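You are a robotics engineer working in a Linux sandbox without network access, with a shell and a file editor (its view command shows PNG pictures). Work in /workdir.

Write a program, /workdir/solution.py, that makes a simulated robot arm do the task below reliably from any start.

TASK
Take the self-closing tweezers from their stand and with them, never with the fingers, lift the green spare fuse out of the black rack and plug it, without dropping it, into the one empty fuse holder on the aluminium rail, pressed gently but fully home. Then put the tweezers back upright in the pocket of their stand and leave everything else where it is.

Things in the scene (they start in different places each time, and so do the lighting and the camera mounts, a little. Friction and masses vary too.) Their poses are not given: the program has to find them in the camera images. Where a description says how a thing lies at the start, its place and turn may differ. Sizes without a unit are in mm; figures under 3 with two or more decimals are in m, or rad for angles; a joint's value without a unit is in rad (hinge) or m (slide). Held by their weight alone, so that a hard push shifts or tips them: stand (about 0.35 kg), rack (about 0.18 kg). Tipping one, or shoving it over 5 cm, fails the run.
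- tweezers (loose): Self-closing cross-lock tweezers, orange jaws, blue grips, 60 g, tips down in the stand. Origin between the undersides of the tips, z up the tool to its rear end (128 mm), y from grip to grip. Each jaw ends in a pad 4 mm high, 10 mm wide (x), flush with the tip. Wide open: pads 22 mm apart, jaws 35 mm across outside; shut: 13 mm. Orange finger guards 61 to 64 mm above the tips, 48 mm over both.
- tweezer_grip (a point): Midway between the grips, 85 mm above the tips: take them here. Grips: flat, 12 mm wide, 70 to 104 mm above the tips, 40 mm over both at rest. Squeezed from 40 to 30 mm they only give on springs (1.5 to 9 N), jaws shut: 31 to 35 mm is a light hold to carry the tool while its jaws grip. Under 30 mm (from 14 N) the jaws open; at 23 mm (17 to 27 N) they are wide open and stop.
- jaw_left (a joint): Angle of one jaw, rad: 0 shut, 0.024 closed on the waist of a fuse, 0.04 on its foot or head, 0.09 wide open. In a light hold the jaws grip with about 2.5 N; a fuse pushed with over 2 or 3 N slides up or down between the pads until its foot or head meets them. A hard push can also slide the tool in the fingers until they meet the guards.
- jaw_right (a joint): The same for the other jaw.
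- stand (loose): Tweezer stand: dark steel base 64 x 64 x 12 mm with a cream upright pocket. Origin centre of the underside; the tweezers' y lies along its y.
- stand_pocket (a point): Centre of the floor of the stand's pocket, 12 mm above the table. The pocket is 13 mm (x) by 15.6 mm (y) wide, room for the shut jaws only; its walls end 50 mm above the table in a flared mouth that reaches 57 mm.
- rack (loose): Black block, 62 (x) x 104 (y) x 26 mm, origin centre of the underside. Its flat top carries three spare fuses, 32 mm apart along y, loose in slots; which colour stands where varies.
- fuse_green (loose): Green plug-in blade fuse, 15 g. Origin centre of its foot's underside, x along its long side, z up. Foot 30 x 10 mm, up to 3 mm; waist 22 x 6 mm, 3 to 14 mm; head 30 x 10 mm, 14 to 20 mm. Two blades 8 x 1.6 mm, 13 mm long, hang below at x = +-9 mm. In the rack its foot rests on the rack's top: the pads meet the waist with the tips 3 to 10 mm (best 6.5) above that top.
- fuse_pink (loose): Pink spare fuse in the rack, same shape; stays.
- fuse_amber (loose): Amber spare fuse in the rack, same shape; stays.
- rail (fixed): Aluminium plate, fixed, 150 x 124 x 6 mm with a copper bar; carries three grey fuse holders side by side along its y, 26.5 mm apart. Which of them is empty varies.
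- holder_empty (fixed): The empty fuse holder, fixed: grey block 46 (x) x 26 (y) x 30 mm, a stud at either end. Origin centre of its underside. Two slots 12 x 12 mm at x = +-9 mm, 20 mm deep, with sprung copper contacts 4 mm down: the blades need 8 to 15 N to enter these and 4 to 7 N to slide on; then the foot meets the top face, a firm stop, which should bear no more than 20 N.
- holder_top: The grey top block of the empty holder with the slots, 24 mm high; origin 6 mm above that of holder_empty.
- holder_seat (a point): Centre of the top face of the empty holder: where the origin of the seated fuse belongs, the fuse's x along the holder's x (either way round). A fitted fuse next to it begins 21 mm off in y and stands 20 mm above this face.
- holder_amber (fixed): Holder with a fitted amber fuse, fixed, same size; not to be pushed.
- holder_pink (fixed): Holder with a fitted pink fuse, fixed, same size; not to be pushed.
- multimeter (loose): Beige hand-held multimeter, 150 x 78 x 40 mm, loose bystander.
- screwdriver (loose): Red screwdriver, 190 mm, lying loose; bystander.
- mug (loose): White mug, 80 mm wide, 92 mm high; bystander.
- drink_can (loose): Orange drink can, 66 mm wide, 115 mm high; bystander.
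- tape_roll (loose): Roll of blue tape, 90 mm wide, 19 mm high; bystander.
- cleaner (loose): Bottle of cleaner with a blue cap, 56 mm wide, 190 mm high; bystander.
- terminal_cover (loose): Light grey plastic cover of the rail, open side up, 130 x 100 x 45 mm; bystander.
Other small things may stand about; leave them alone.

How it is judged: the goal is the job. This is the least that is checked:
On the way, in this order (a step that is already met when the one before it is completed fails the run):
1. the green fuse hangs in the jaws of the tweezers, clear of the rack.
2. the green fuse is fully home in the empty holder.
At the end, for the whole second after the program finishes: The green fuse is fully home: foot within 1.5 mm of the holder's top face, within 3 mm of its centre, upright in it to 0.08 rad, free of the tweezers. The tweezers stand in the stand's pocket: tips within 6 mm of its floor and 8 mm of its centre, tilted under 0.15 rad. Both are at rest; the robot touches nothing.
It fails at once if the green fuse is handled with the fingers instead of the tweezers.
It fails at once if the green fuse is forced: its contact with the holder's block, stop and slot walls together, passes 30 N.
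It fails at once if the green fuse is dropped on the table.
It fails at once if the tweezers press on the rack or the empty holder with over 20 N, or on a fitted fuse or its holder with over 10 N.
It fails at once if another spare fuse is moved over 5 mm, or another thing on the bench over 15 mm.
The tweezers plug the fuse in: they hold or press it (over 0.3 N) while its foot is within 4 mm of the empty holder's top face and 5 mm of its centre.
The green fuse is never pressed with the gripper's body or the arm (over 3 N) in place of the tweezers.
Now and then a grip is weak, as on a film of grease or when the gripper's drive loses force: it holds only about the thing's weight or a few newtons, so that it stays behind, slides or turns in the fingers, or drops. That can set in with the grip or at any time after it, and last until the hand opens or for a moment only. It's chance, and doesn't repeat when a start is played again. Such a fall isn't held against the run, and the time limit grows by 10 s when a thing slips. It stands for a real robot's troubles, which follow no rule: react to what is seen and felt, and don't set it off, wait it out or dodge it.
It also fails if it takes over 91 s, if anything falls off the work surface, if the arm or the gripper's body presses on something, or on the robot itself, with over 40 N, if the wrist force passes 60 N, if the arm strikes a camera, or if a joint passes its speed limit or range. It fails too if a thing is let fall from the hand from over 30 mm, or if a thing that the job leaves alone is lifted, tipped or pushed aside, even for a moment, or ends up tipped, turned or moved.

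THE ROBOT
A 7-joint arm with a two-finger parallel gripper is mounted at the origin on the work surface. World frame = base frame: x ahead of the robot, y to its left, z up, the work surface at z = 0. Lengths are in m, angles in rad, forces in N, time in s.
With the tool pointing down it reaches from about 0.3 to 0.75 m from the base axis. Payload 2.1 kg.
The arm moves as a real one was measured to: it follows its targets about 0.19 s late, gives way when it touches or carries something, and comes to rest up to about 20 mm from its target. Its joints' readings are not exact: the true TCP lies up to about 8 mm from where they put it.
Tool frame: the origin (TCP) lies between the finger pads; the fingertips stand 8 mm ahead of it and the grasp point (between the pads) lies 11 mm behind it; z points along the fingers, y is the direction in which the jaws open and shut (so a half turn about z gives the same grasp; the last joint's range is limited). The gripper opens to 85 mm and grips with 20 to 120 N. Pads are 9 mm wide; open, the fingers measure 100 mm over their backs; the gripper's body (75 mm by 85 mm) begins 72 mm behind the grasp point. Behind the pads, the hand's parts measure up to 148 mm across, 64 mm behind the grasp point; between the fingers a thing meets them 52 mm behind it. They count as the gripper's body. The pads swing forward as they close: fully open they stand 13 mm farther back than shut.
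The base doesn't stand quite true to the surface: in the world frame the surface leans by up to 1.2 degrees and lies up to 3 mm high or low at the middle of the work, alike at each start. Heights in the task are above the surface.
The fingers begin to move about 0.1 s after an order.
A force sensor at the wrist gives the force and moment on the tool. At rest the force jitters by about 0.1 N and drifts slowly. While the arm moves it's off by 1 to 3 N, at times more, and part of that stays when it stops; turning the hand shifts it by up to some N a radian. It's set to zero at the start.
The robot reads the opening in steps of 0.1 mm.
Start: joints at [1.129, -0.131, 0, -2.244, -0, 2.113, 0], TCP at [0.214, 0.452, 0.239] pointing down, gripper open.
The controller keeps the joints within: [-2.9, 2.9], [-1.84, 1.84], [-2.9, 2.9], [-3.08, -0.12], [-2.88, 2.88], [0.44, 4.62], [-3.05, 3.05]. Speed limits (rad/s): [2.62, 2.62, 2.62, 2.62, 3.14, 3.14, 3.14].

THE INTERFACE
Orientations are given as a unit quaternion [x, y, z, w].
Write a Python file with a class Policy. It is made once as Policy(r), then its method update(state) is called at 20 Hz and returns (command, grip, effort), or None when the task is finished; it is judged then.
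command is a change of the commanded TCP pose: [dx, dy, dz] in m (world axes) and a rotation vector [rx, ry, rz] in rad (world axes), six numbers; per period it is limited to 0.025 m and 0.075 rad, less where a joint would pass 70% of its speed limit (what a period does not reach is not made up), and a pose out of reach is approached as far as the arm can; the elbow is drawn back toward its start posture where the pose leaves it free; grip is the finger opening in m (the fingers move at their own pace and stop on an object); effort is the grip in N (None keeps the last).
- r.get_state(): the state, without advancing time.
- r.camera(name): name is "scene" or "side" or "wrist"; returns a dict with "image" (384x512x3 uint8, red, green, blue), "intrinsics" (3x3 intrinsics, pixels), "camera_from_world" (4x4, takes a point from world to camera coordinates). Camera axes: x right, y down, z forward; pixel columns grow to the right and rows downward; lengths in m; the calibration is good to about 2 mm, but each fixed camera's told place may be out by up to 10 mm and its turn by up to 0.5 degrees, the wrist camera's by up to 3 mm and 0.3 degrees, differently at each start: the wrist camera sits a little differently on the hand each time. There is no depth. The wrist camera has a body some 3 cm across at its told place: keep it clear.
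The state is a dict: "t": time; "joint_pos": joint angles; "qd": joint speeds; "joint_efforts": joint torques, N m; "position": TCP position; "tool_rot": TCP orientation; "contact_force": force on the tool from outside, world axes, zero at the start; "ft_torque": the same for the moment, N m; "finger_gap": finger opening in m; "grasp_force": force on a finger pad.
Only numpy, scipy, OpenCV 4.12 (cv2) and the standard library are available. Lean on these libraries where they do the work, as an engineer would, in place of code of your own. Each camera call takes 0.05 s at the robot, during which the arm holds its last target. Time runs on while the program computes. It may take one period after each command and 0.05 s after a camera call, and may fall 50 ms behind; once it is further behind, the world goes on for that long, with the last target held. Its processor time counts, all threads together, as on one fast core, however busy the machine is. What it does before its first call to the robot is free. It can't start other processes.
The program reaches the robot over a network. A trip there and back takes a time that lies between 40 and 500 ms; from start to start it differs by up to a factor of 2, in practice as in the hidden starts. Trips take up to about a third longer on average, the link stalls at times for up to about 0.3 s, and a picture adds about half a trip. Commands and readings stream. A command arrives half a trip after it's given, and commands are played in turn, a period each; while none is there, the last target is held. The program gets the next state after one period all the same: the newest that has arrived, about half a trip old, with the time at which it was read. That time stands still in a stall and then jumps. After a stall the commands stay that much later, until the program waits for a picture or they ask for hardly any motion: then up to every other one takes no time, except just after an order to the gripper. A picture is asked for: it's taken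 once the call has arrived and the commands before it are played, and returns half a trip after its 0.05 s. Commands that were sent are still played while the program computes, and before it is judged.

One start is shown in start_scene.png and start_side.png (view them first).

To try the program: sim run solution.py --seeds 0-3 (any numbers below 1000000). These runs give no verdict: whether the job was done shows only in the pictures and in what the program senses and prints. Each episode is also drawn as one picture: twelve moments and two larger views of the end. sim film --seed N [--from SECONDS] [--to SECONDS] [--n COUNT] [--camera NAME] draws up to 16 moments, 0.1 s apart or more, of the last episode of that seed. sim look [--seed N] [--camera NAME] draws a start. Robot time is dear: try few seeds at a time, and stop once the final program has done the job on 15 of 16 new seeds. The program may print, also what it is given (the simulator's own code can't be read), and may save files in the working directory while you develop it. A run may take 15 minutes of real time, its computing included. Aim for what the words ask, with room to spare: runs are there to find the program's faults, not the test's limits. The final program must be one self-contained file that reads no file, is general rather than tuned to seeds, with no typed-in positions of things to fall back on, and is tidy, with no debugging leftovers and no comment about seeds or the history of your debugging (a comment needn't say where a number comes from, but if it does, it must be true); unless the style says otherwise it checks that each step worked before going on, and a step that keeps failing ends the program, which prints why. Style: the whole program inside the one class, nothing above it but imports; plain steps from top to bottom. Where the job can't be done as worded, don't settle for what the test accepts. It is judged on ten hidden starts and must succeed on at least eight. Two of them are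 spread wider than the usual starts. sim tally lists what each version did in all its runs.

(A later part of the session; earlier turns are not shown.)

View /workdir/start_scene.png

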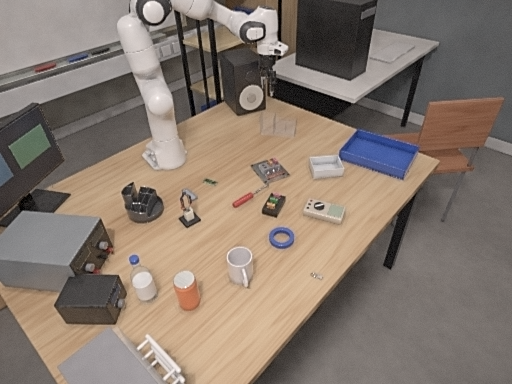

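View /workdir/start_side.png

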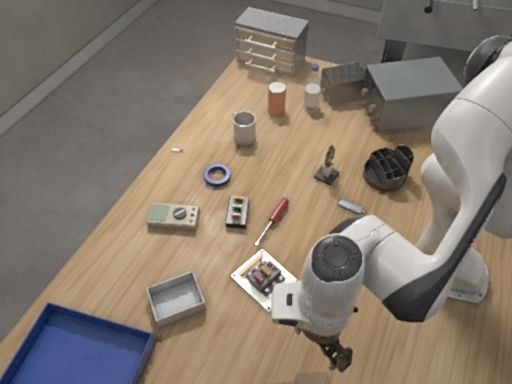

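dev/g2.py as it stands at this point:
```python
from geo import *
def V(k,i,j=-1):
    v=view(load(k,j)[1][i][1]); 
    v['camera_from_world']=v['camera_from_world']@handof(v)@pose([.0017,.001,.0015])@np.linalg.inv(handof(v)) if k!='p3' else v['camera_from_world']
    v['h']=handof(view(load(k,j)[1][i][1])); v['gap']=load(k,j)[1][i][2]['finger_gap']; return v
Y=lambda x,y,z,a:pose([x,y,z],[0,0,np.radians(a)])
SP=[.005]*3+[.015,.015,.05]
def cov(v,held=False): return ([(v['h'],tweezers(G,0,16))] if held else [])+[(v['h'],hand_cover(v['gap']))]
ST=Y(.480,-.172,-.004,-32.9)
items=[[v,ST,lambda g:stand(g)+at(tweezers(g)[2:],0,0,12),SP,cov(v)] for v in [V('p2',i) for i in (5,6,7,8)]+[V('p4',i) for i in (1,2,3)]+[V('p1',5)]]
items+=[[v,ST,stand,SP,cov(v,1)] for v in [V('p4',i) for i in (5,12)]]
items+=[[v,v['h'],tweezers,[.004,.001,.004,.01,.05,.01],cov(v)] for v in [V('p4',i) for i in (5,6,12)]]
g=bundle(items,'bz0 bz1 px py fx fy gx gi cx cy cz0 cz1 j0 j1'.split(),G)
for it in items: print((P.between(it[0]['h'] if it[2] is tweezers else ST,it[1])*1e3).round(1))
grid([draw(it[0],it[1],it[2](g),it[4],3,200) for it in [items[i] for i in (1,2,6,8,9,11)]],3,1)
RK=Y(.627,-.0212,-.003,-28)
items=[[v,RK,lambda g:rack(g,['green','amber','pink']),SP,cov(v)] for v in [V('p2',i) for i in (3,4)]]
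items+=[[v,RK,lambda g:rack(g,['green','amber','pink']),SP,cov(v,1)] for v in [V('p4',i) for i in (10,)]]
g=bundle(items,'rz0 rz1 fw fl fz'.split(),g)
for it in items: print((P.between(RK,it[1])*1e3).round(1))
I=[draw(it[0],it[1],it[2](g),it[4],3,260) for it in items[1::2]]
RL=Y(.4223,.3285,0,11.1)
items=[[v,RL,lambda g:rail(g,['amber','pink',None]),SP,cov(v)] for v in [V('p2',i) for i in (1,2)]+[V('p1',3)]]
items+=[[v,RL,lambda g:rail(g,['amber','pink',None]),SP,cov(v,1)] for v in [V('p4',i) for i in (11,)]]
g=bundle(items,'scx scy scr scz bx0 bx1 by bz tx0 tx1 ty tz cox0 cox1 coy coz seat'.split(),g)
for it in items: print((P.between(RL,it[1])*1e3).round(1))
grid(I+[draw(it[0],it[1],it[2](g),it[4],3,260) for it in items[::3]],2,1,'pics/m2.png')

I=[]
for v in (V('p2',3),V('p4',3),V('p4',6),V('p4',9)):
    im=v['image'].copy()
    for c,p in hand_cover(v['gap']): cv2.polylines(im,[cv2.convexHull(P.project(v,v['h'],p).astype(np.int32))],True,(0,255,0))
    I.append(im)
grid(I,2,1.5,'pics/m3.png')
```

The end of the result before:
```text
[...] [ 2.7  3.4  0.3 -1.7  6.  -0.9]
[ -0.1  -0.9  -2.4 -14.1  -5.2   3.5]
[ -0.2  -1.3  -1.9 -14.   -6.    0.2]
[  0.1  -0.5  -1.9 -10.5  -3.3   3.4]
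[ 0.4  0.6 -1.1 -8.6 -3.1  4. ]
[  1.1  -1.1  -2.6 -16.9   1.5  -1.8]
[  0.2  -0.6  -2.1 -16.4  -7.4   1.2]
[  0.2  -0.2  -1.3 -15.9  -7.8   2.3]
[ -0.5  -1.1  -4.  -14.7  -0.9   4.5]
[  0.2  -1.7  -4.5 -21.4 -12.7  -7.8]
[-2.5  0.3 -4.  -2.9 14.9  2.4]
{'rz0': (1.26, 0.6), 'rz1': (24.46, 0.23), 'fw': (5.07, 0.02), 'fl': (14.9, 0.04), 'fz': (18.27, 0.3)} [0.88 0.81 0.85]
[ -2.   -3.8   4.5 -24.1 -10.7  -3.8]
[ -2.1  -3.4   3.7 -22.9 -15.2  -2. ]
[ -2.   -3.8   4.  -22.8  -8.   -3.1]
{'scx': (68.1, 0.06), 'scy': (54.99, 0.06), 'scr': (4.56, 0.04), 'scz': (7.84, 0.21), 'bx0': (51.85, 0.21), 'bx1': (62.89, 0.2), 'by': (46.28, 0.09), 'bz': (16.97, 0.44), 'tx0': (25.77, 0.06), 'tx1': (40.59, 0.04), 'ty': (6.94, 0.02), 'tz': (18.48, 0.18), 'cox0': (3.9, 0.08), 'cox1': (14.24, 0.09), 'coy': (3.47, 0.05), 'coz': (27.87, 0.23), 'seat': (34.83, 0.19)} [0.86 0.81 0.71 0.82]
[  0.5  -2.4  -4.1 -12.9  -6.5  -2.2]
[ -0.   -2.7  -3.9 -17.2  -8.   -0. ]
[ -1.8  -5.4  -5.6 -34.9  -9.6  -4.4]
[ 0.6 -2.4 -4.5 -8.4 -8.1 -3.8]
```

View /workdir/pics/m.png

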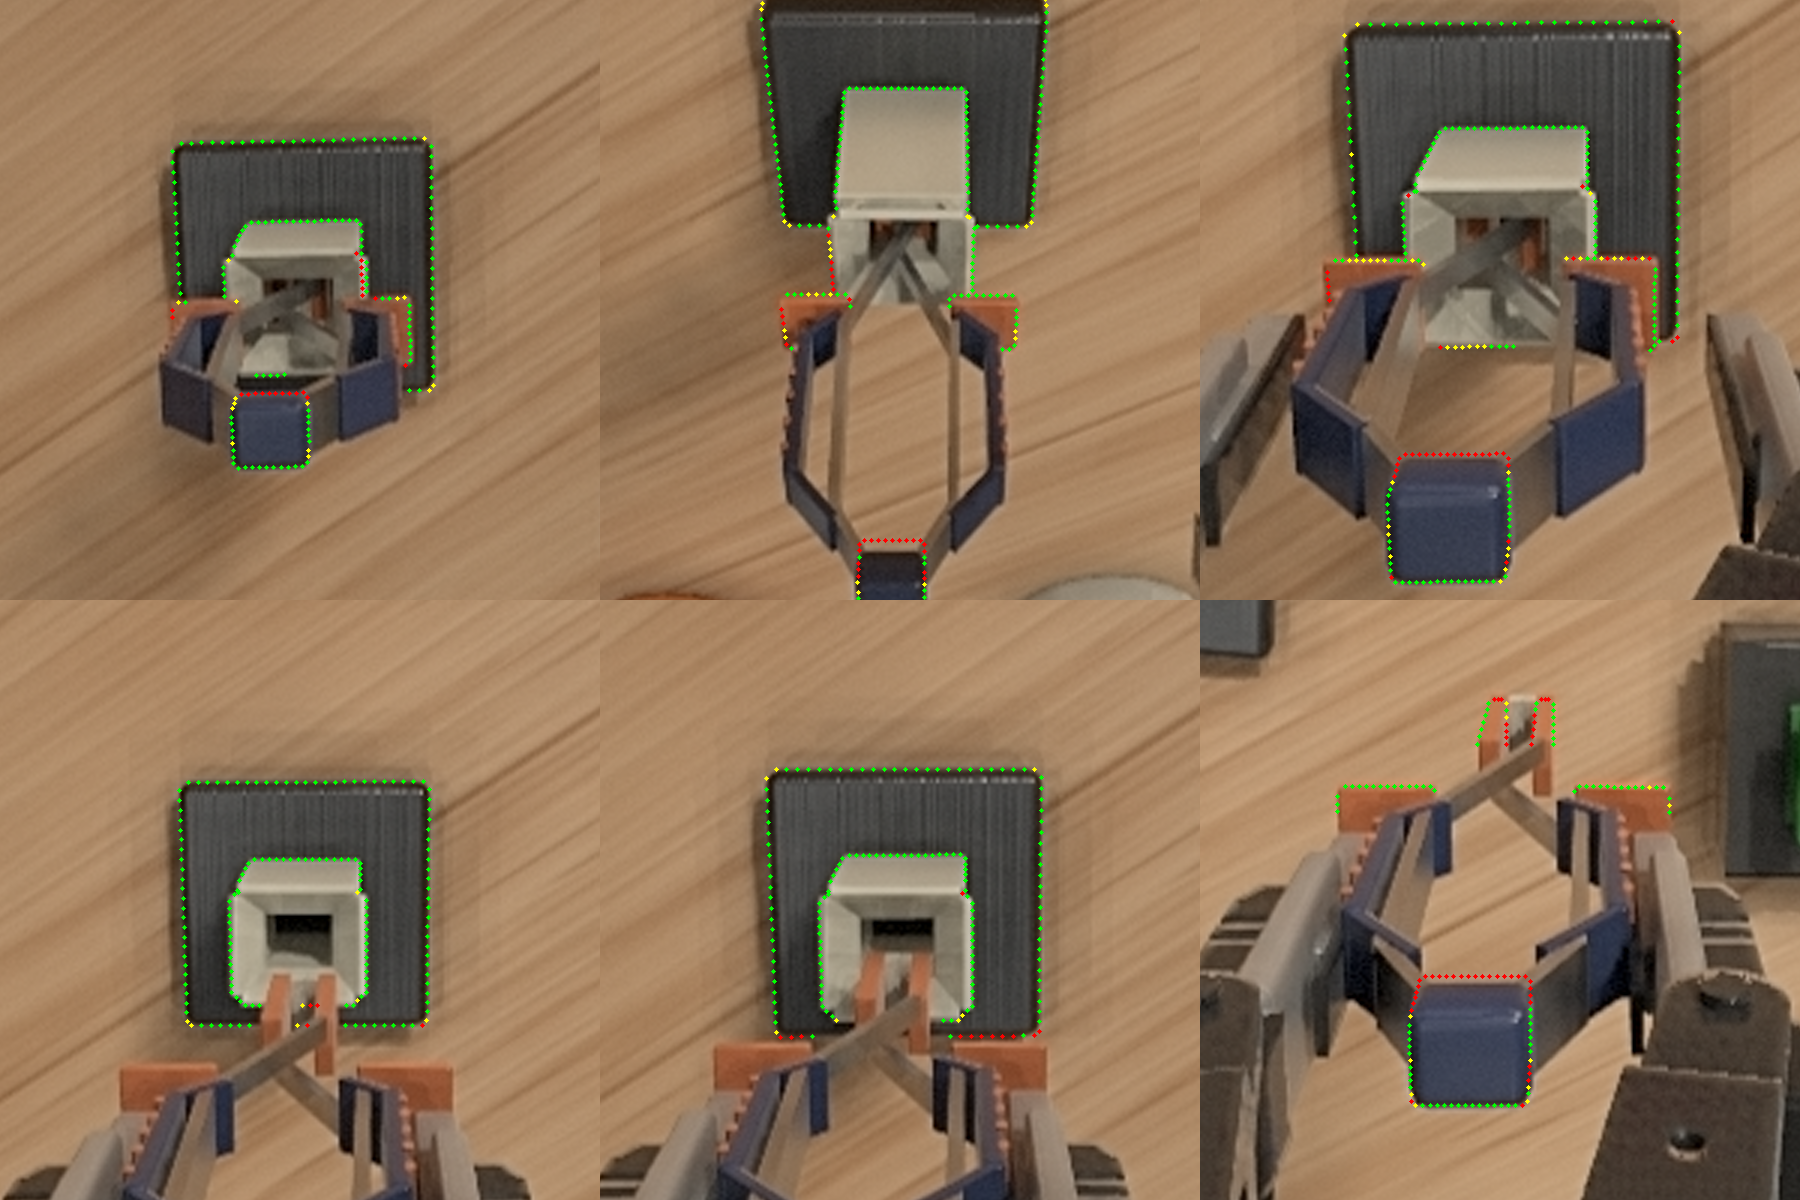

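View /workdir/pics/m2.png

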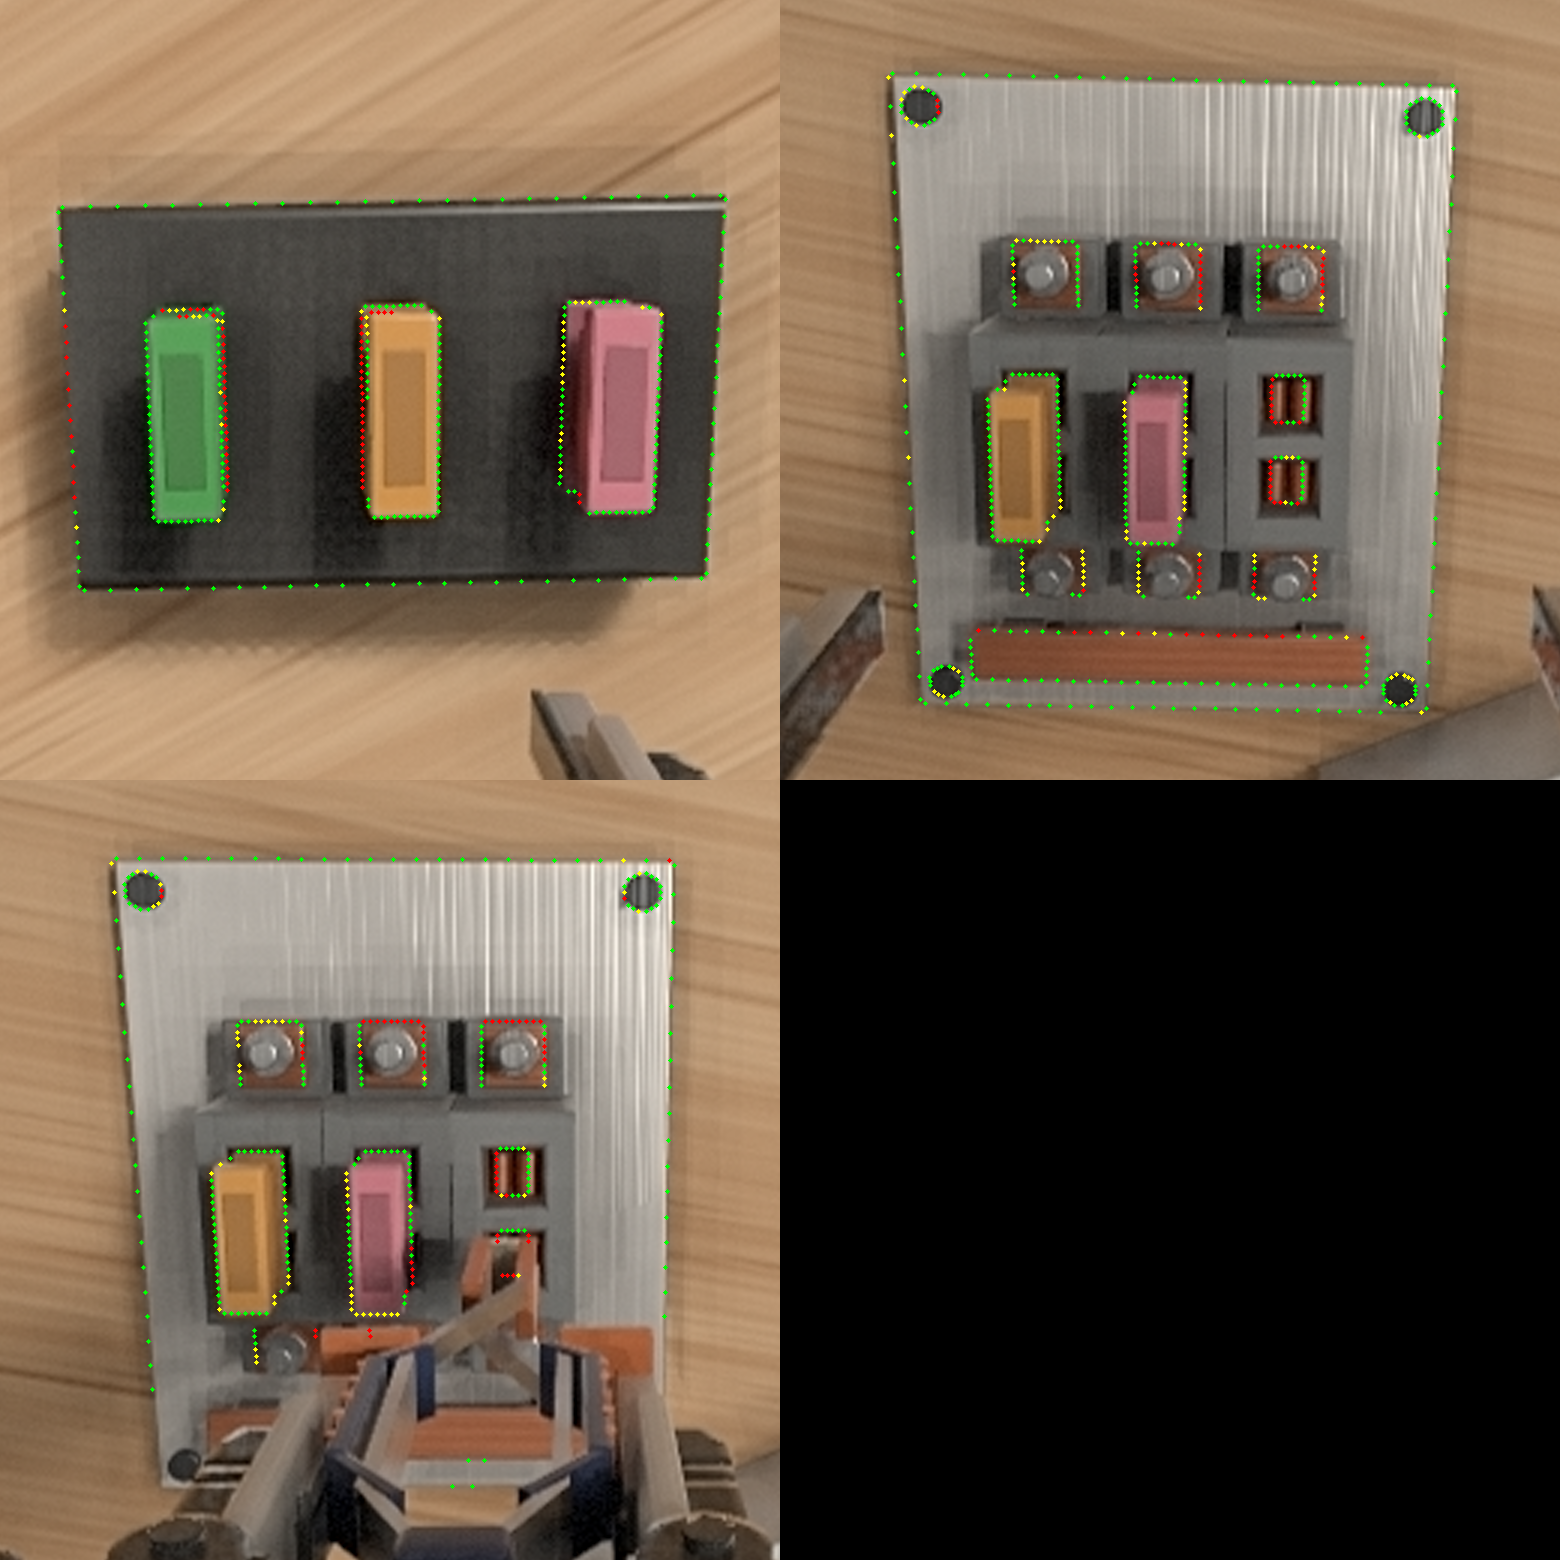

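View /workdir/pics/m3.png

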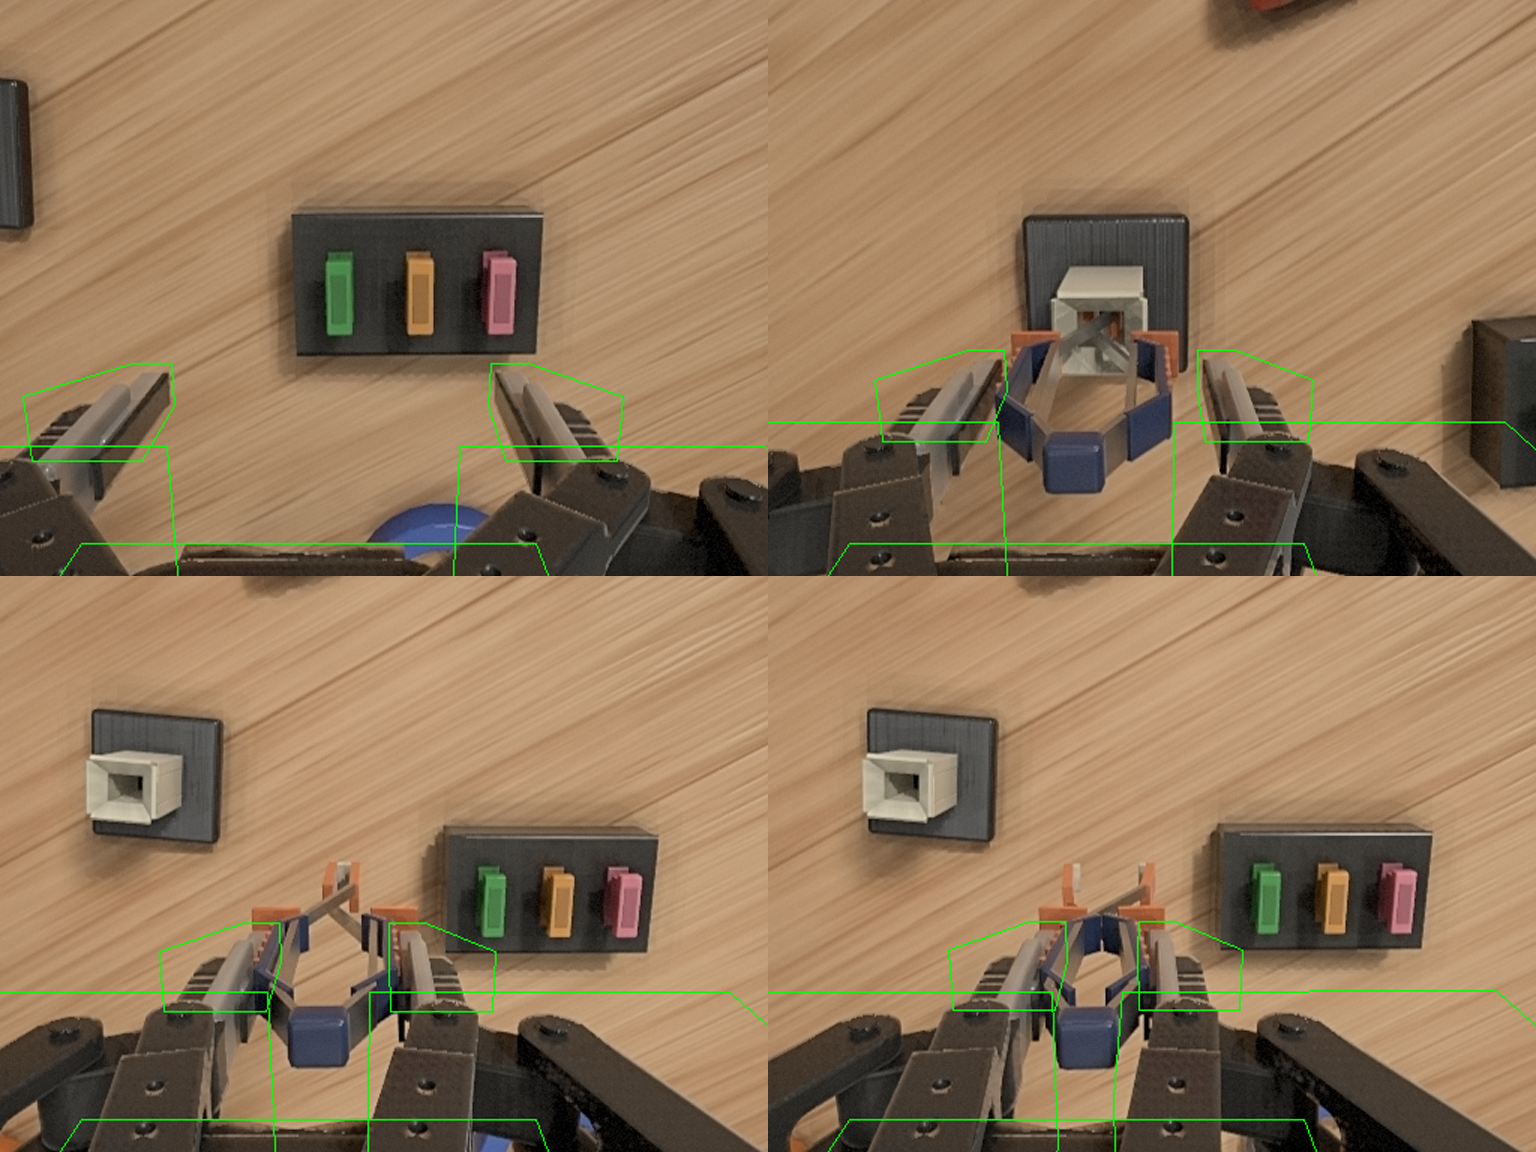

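```bash
cd /workdir; cat > dev/g3.py <<'E'
exec(open('dev/g2.py').read().split("ST=Y")[0])
G.update(bz0=2,bz1=10.5,px=13,py=14.2,fx=13.7,fy=15.4,gx=6.8,gi=10.2,cx=5,cy=5.65,cz0=122.5,cz1=127,j0=2.7,j1=6.2,rz0=1.3,rz1=24.5,fz=18.5,seat=36,scr=4.5,tz=18.5,bz=17,bx0=52,bx1=63,coz=28,tx1=40.3,ty=6.9,cox1=14,cox0=4,coy=4)
ST=Y(.480,-.172,-.003,-32.9)
VS=[V('p2',i) for i in (5,6,7,8)]+[V('p4',i) for i in (1,2,3)]
items=[];S=[]
for v in VS:
    T,s=P.fit(v,ST,stand(G),SP,[(ST@pose([0,0,.012]),tweezers(G)[2:])]+cov(v)); S.append(T)
    print((P.between(ST,T)*1e3).round(1),s,np.linalg.inv(v['camera_from_world'])[2,3])
    items.append([v,T@pose([0,0,.012]),lambda g:tweezers(g)[2:],[.0007,.0007,.005,.03,.03,.03],cov(v)])
items+=[[v,v['h']@pose([0,0,-.004]),tweezers,[.004,.001,.004,.01,.05,.01],cov(v)] for v in [V('p4',i) for i in (5,6,7,12)]]
g=bundle(items,'gx gi cx cy cz0 cz1 j0 j1'.split(),G)
for it in items: print((P.between(it[0]['h'] if it[2] is tweezers else ST@pose([0,0,.012]),it[1])*1e3).round(1))
grid([draw(it[0],it[1],it[2](g),it[4],4,160) for it in [items[i] for i in (1,2,6,7,8,10)]],3,1)
E
python3 dev/g3.py
```

View /workdir/pics/m.png

```text
[-0.5 -1.3 -2.6 -9.7  0.3  0.6] 0.9245283018867925 0.35919977609417325
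[ -0.1  -0.7  -2.8 -13.8  -2.4   1.9] 0.9285714285714286 0.32274109673028667
[ 3.   3.3 -0.9 -6.1 -1.8 -0.4] 0.9813664596273292 0.2539892119886898
[ -0.2  -0.9  -2.9 -16.3  -7.6   2. ] 0.9327731092436975 0.3421945343143819
[ -0.3  -1.2  -2.4 -11.4  -0.8  -0.7] 0.8947368421052632 0.3558436884748737
[  0.1  -0.4  -2.6 -11.5  -2.2   3.4] 0.9307692307692308 0.3052741424622344
[  0.4   0.5  -2.1 -12.7  -7.4   2.7] 0.9517241379310345 0.24989770785320586
{'gx': (6.82, 0.06), 'gi': (10.31, 0.07), 'cx': (5.08, 0.07), 'cy': (5.82, 0.02), 'cz0': (121.8, 0.26), 'cz1': (127.09, 0.28), 'j0': (2.9, 0.07), 'j1': (6.11, 0.05)} [0.9  0.91 0.81 0.87 0.93 0.9  0.7  0.68 0.72 0.77 0.71]
[ -0.5  -1.9  -1.2 -22.5  -9.2  -3.2]
[-0.5 -0.1 -7.3  2.   8.4 33. ]
[  2.1   3.5   2.2 -22.  -20.1 -17.2]
[ -1.   -0.7  -2.5 -14.5  -1.   43.7]
[ -1.2  -1.1  -2.5 -14.5  -0.2  46.8]
[ -1.3  -0.2  -0.1 -16.4  -0.7  33.9]
[  0.3   0.4   0.7 -20.8 -14.2  20.2]
[ -0.   -1.6  -0.5 -31.5 -23.5   3.2]
[  0.3  -1.7  -4.3 -21.8 -14.5  -7.6]
[ -0.5  -1.2  -4.5 -16.7  -5.7   5.5]
[ -1.5  -0.4  -3.6 -14.   -1.8   0.2]
```

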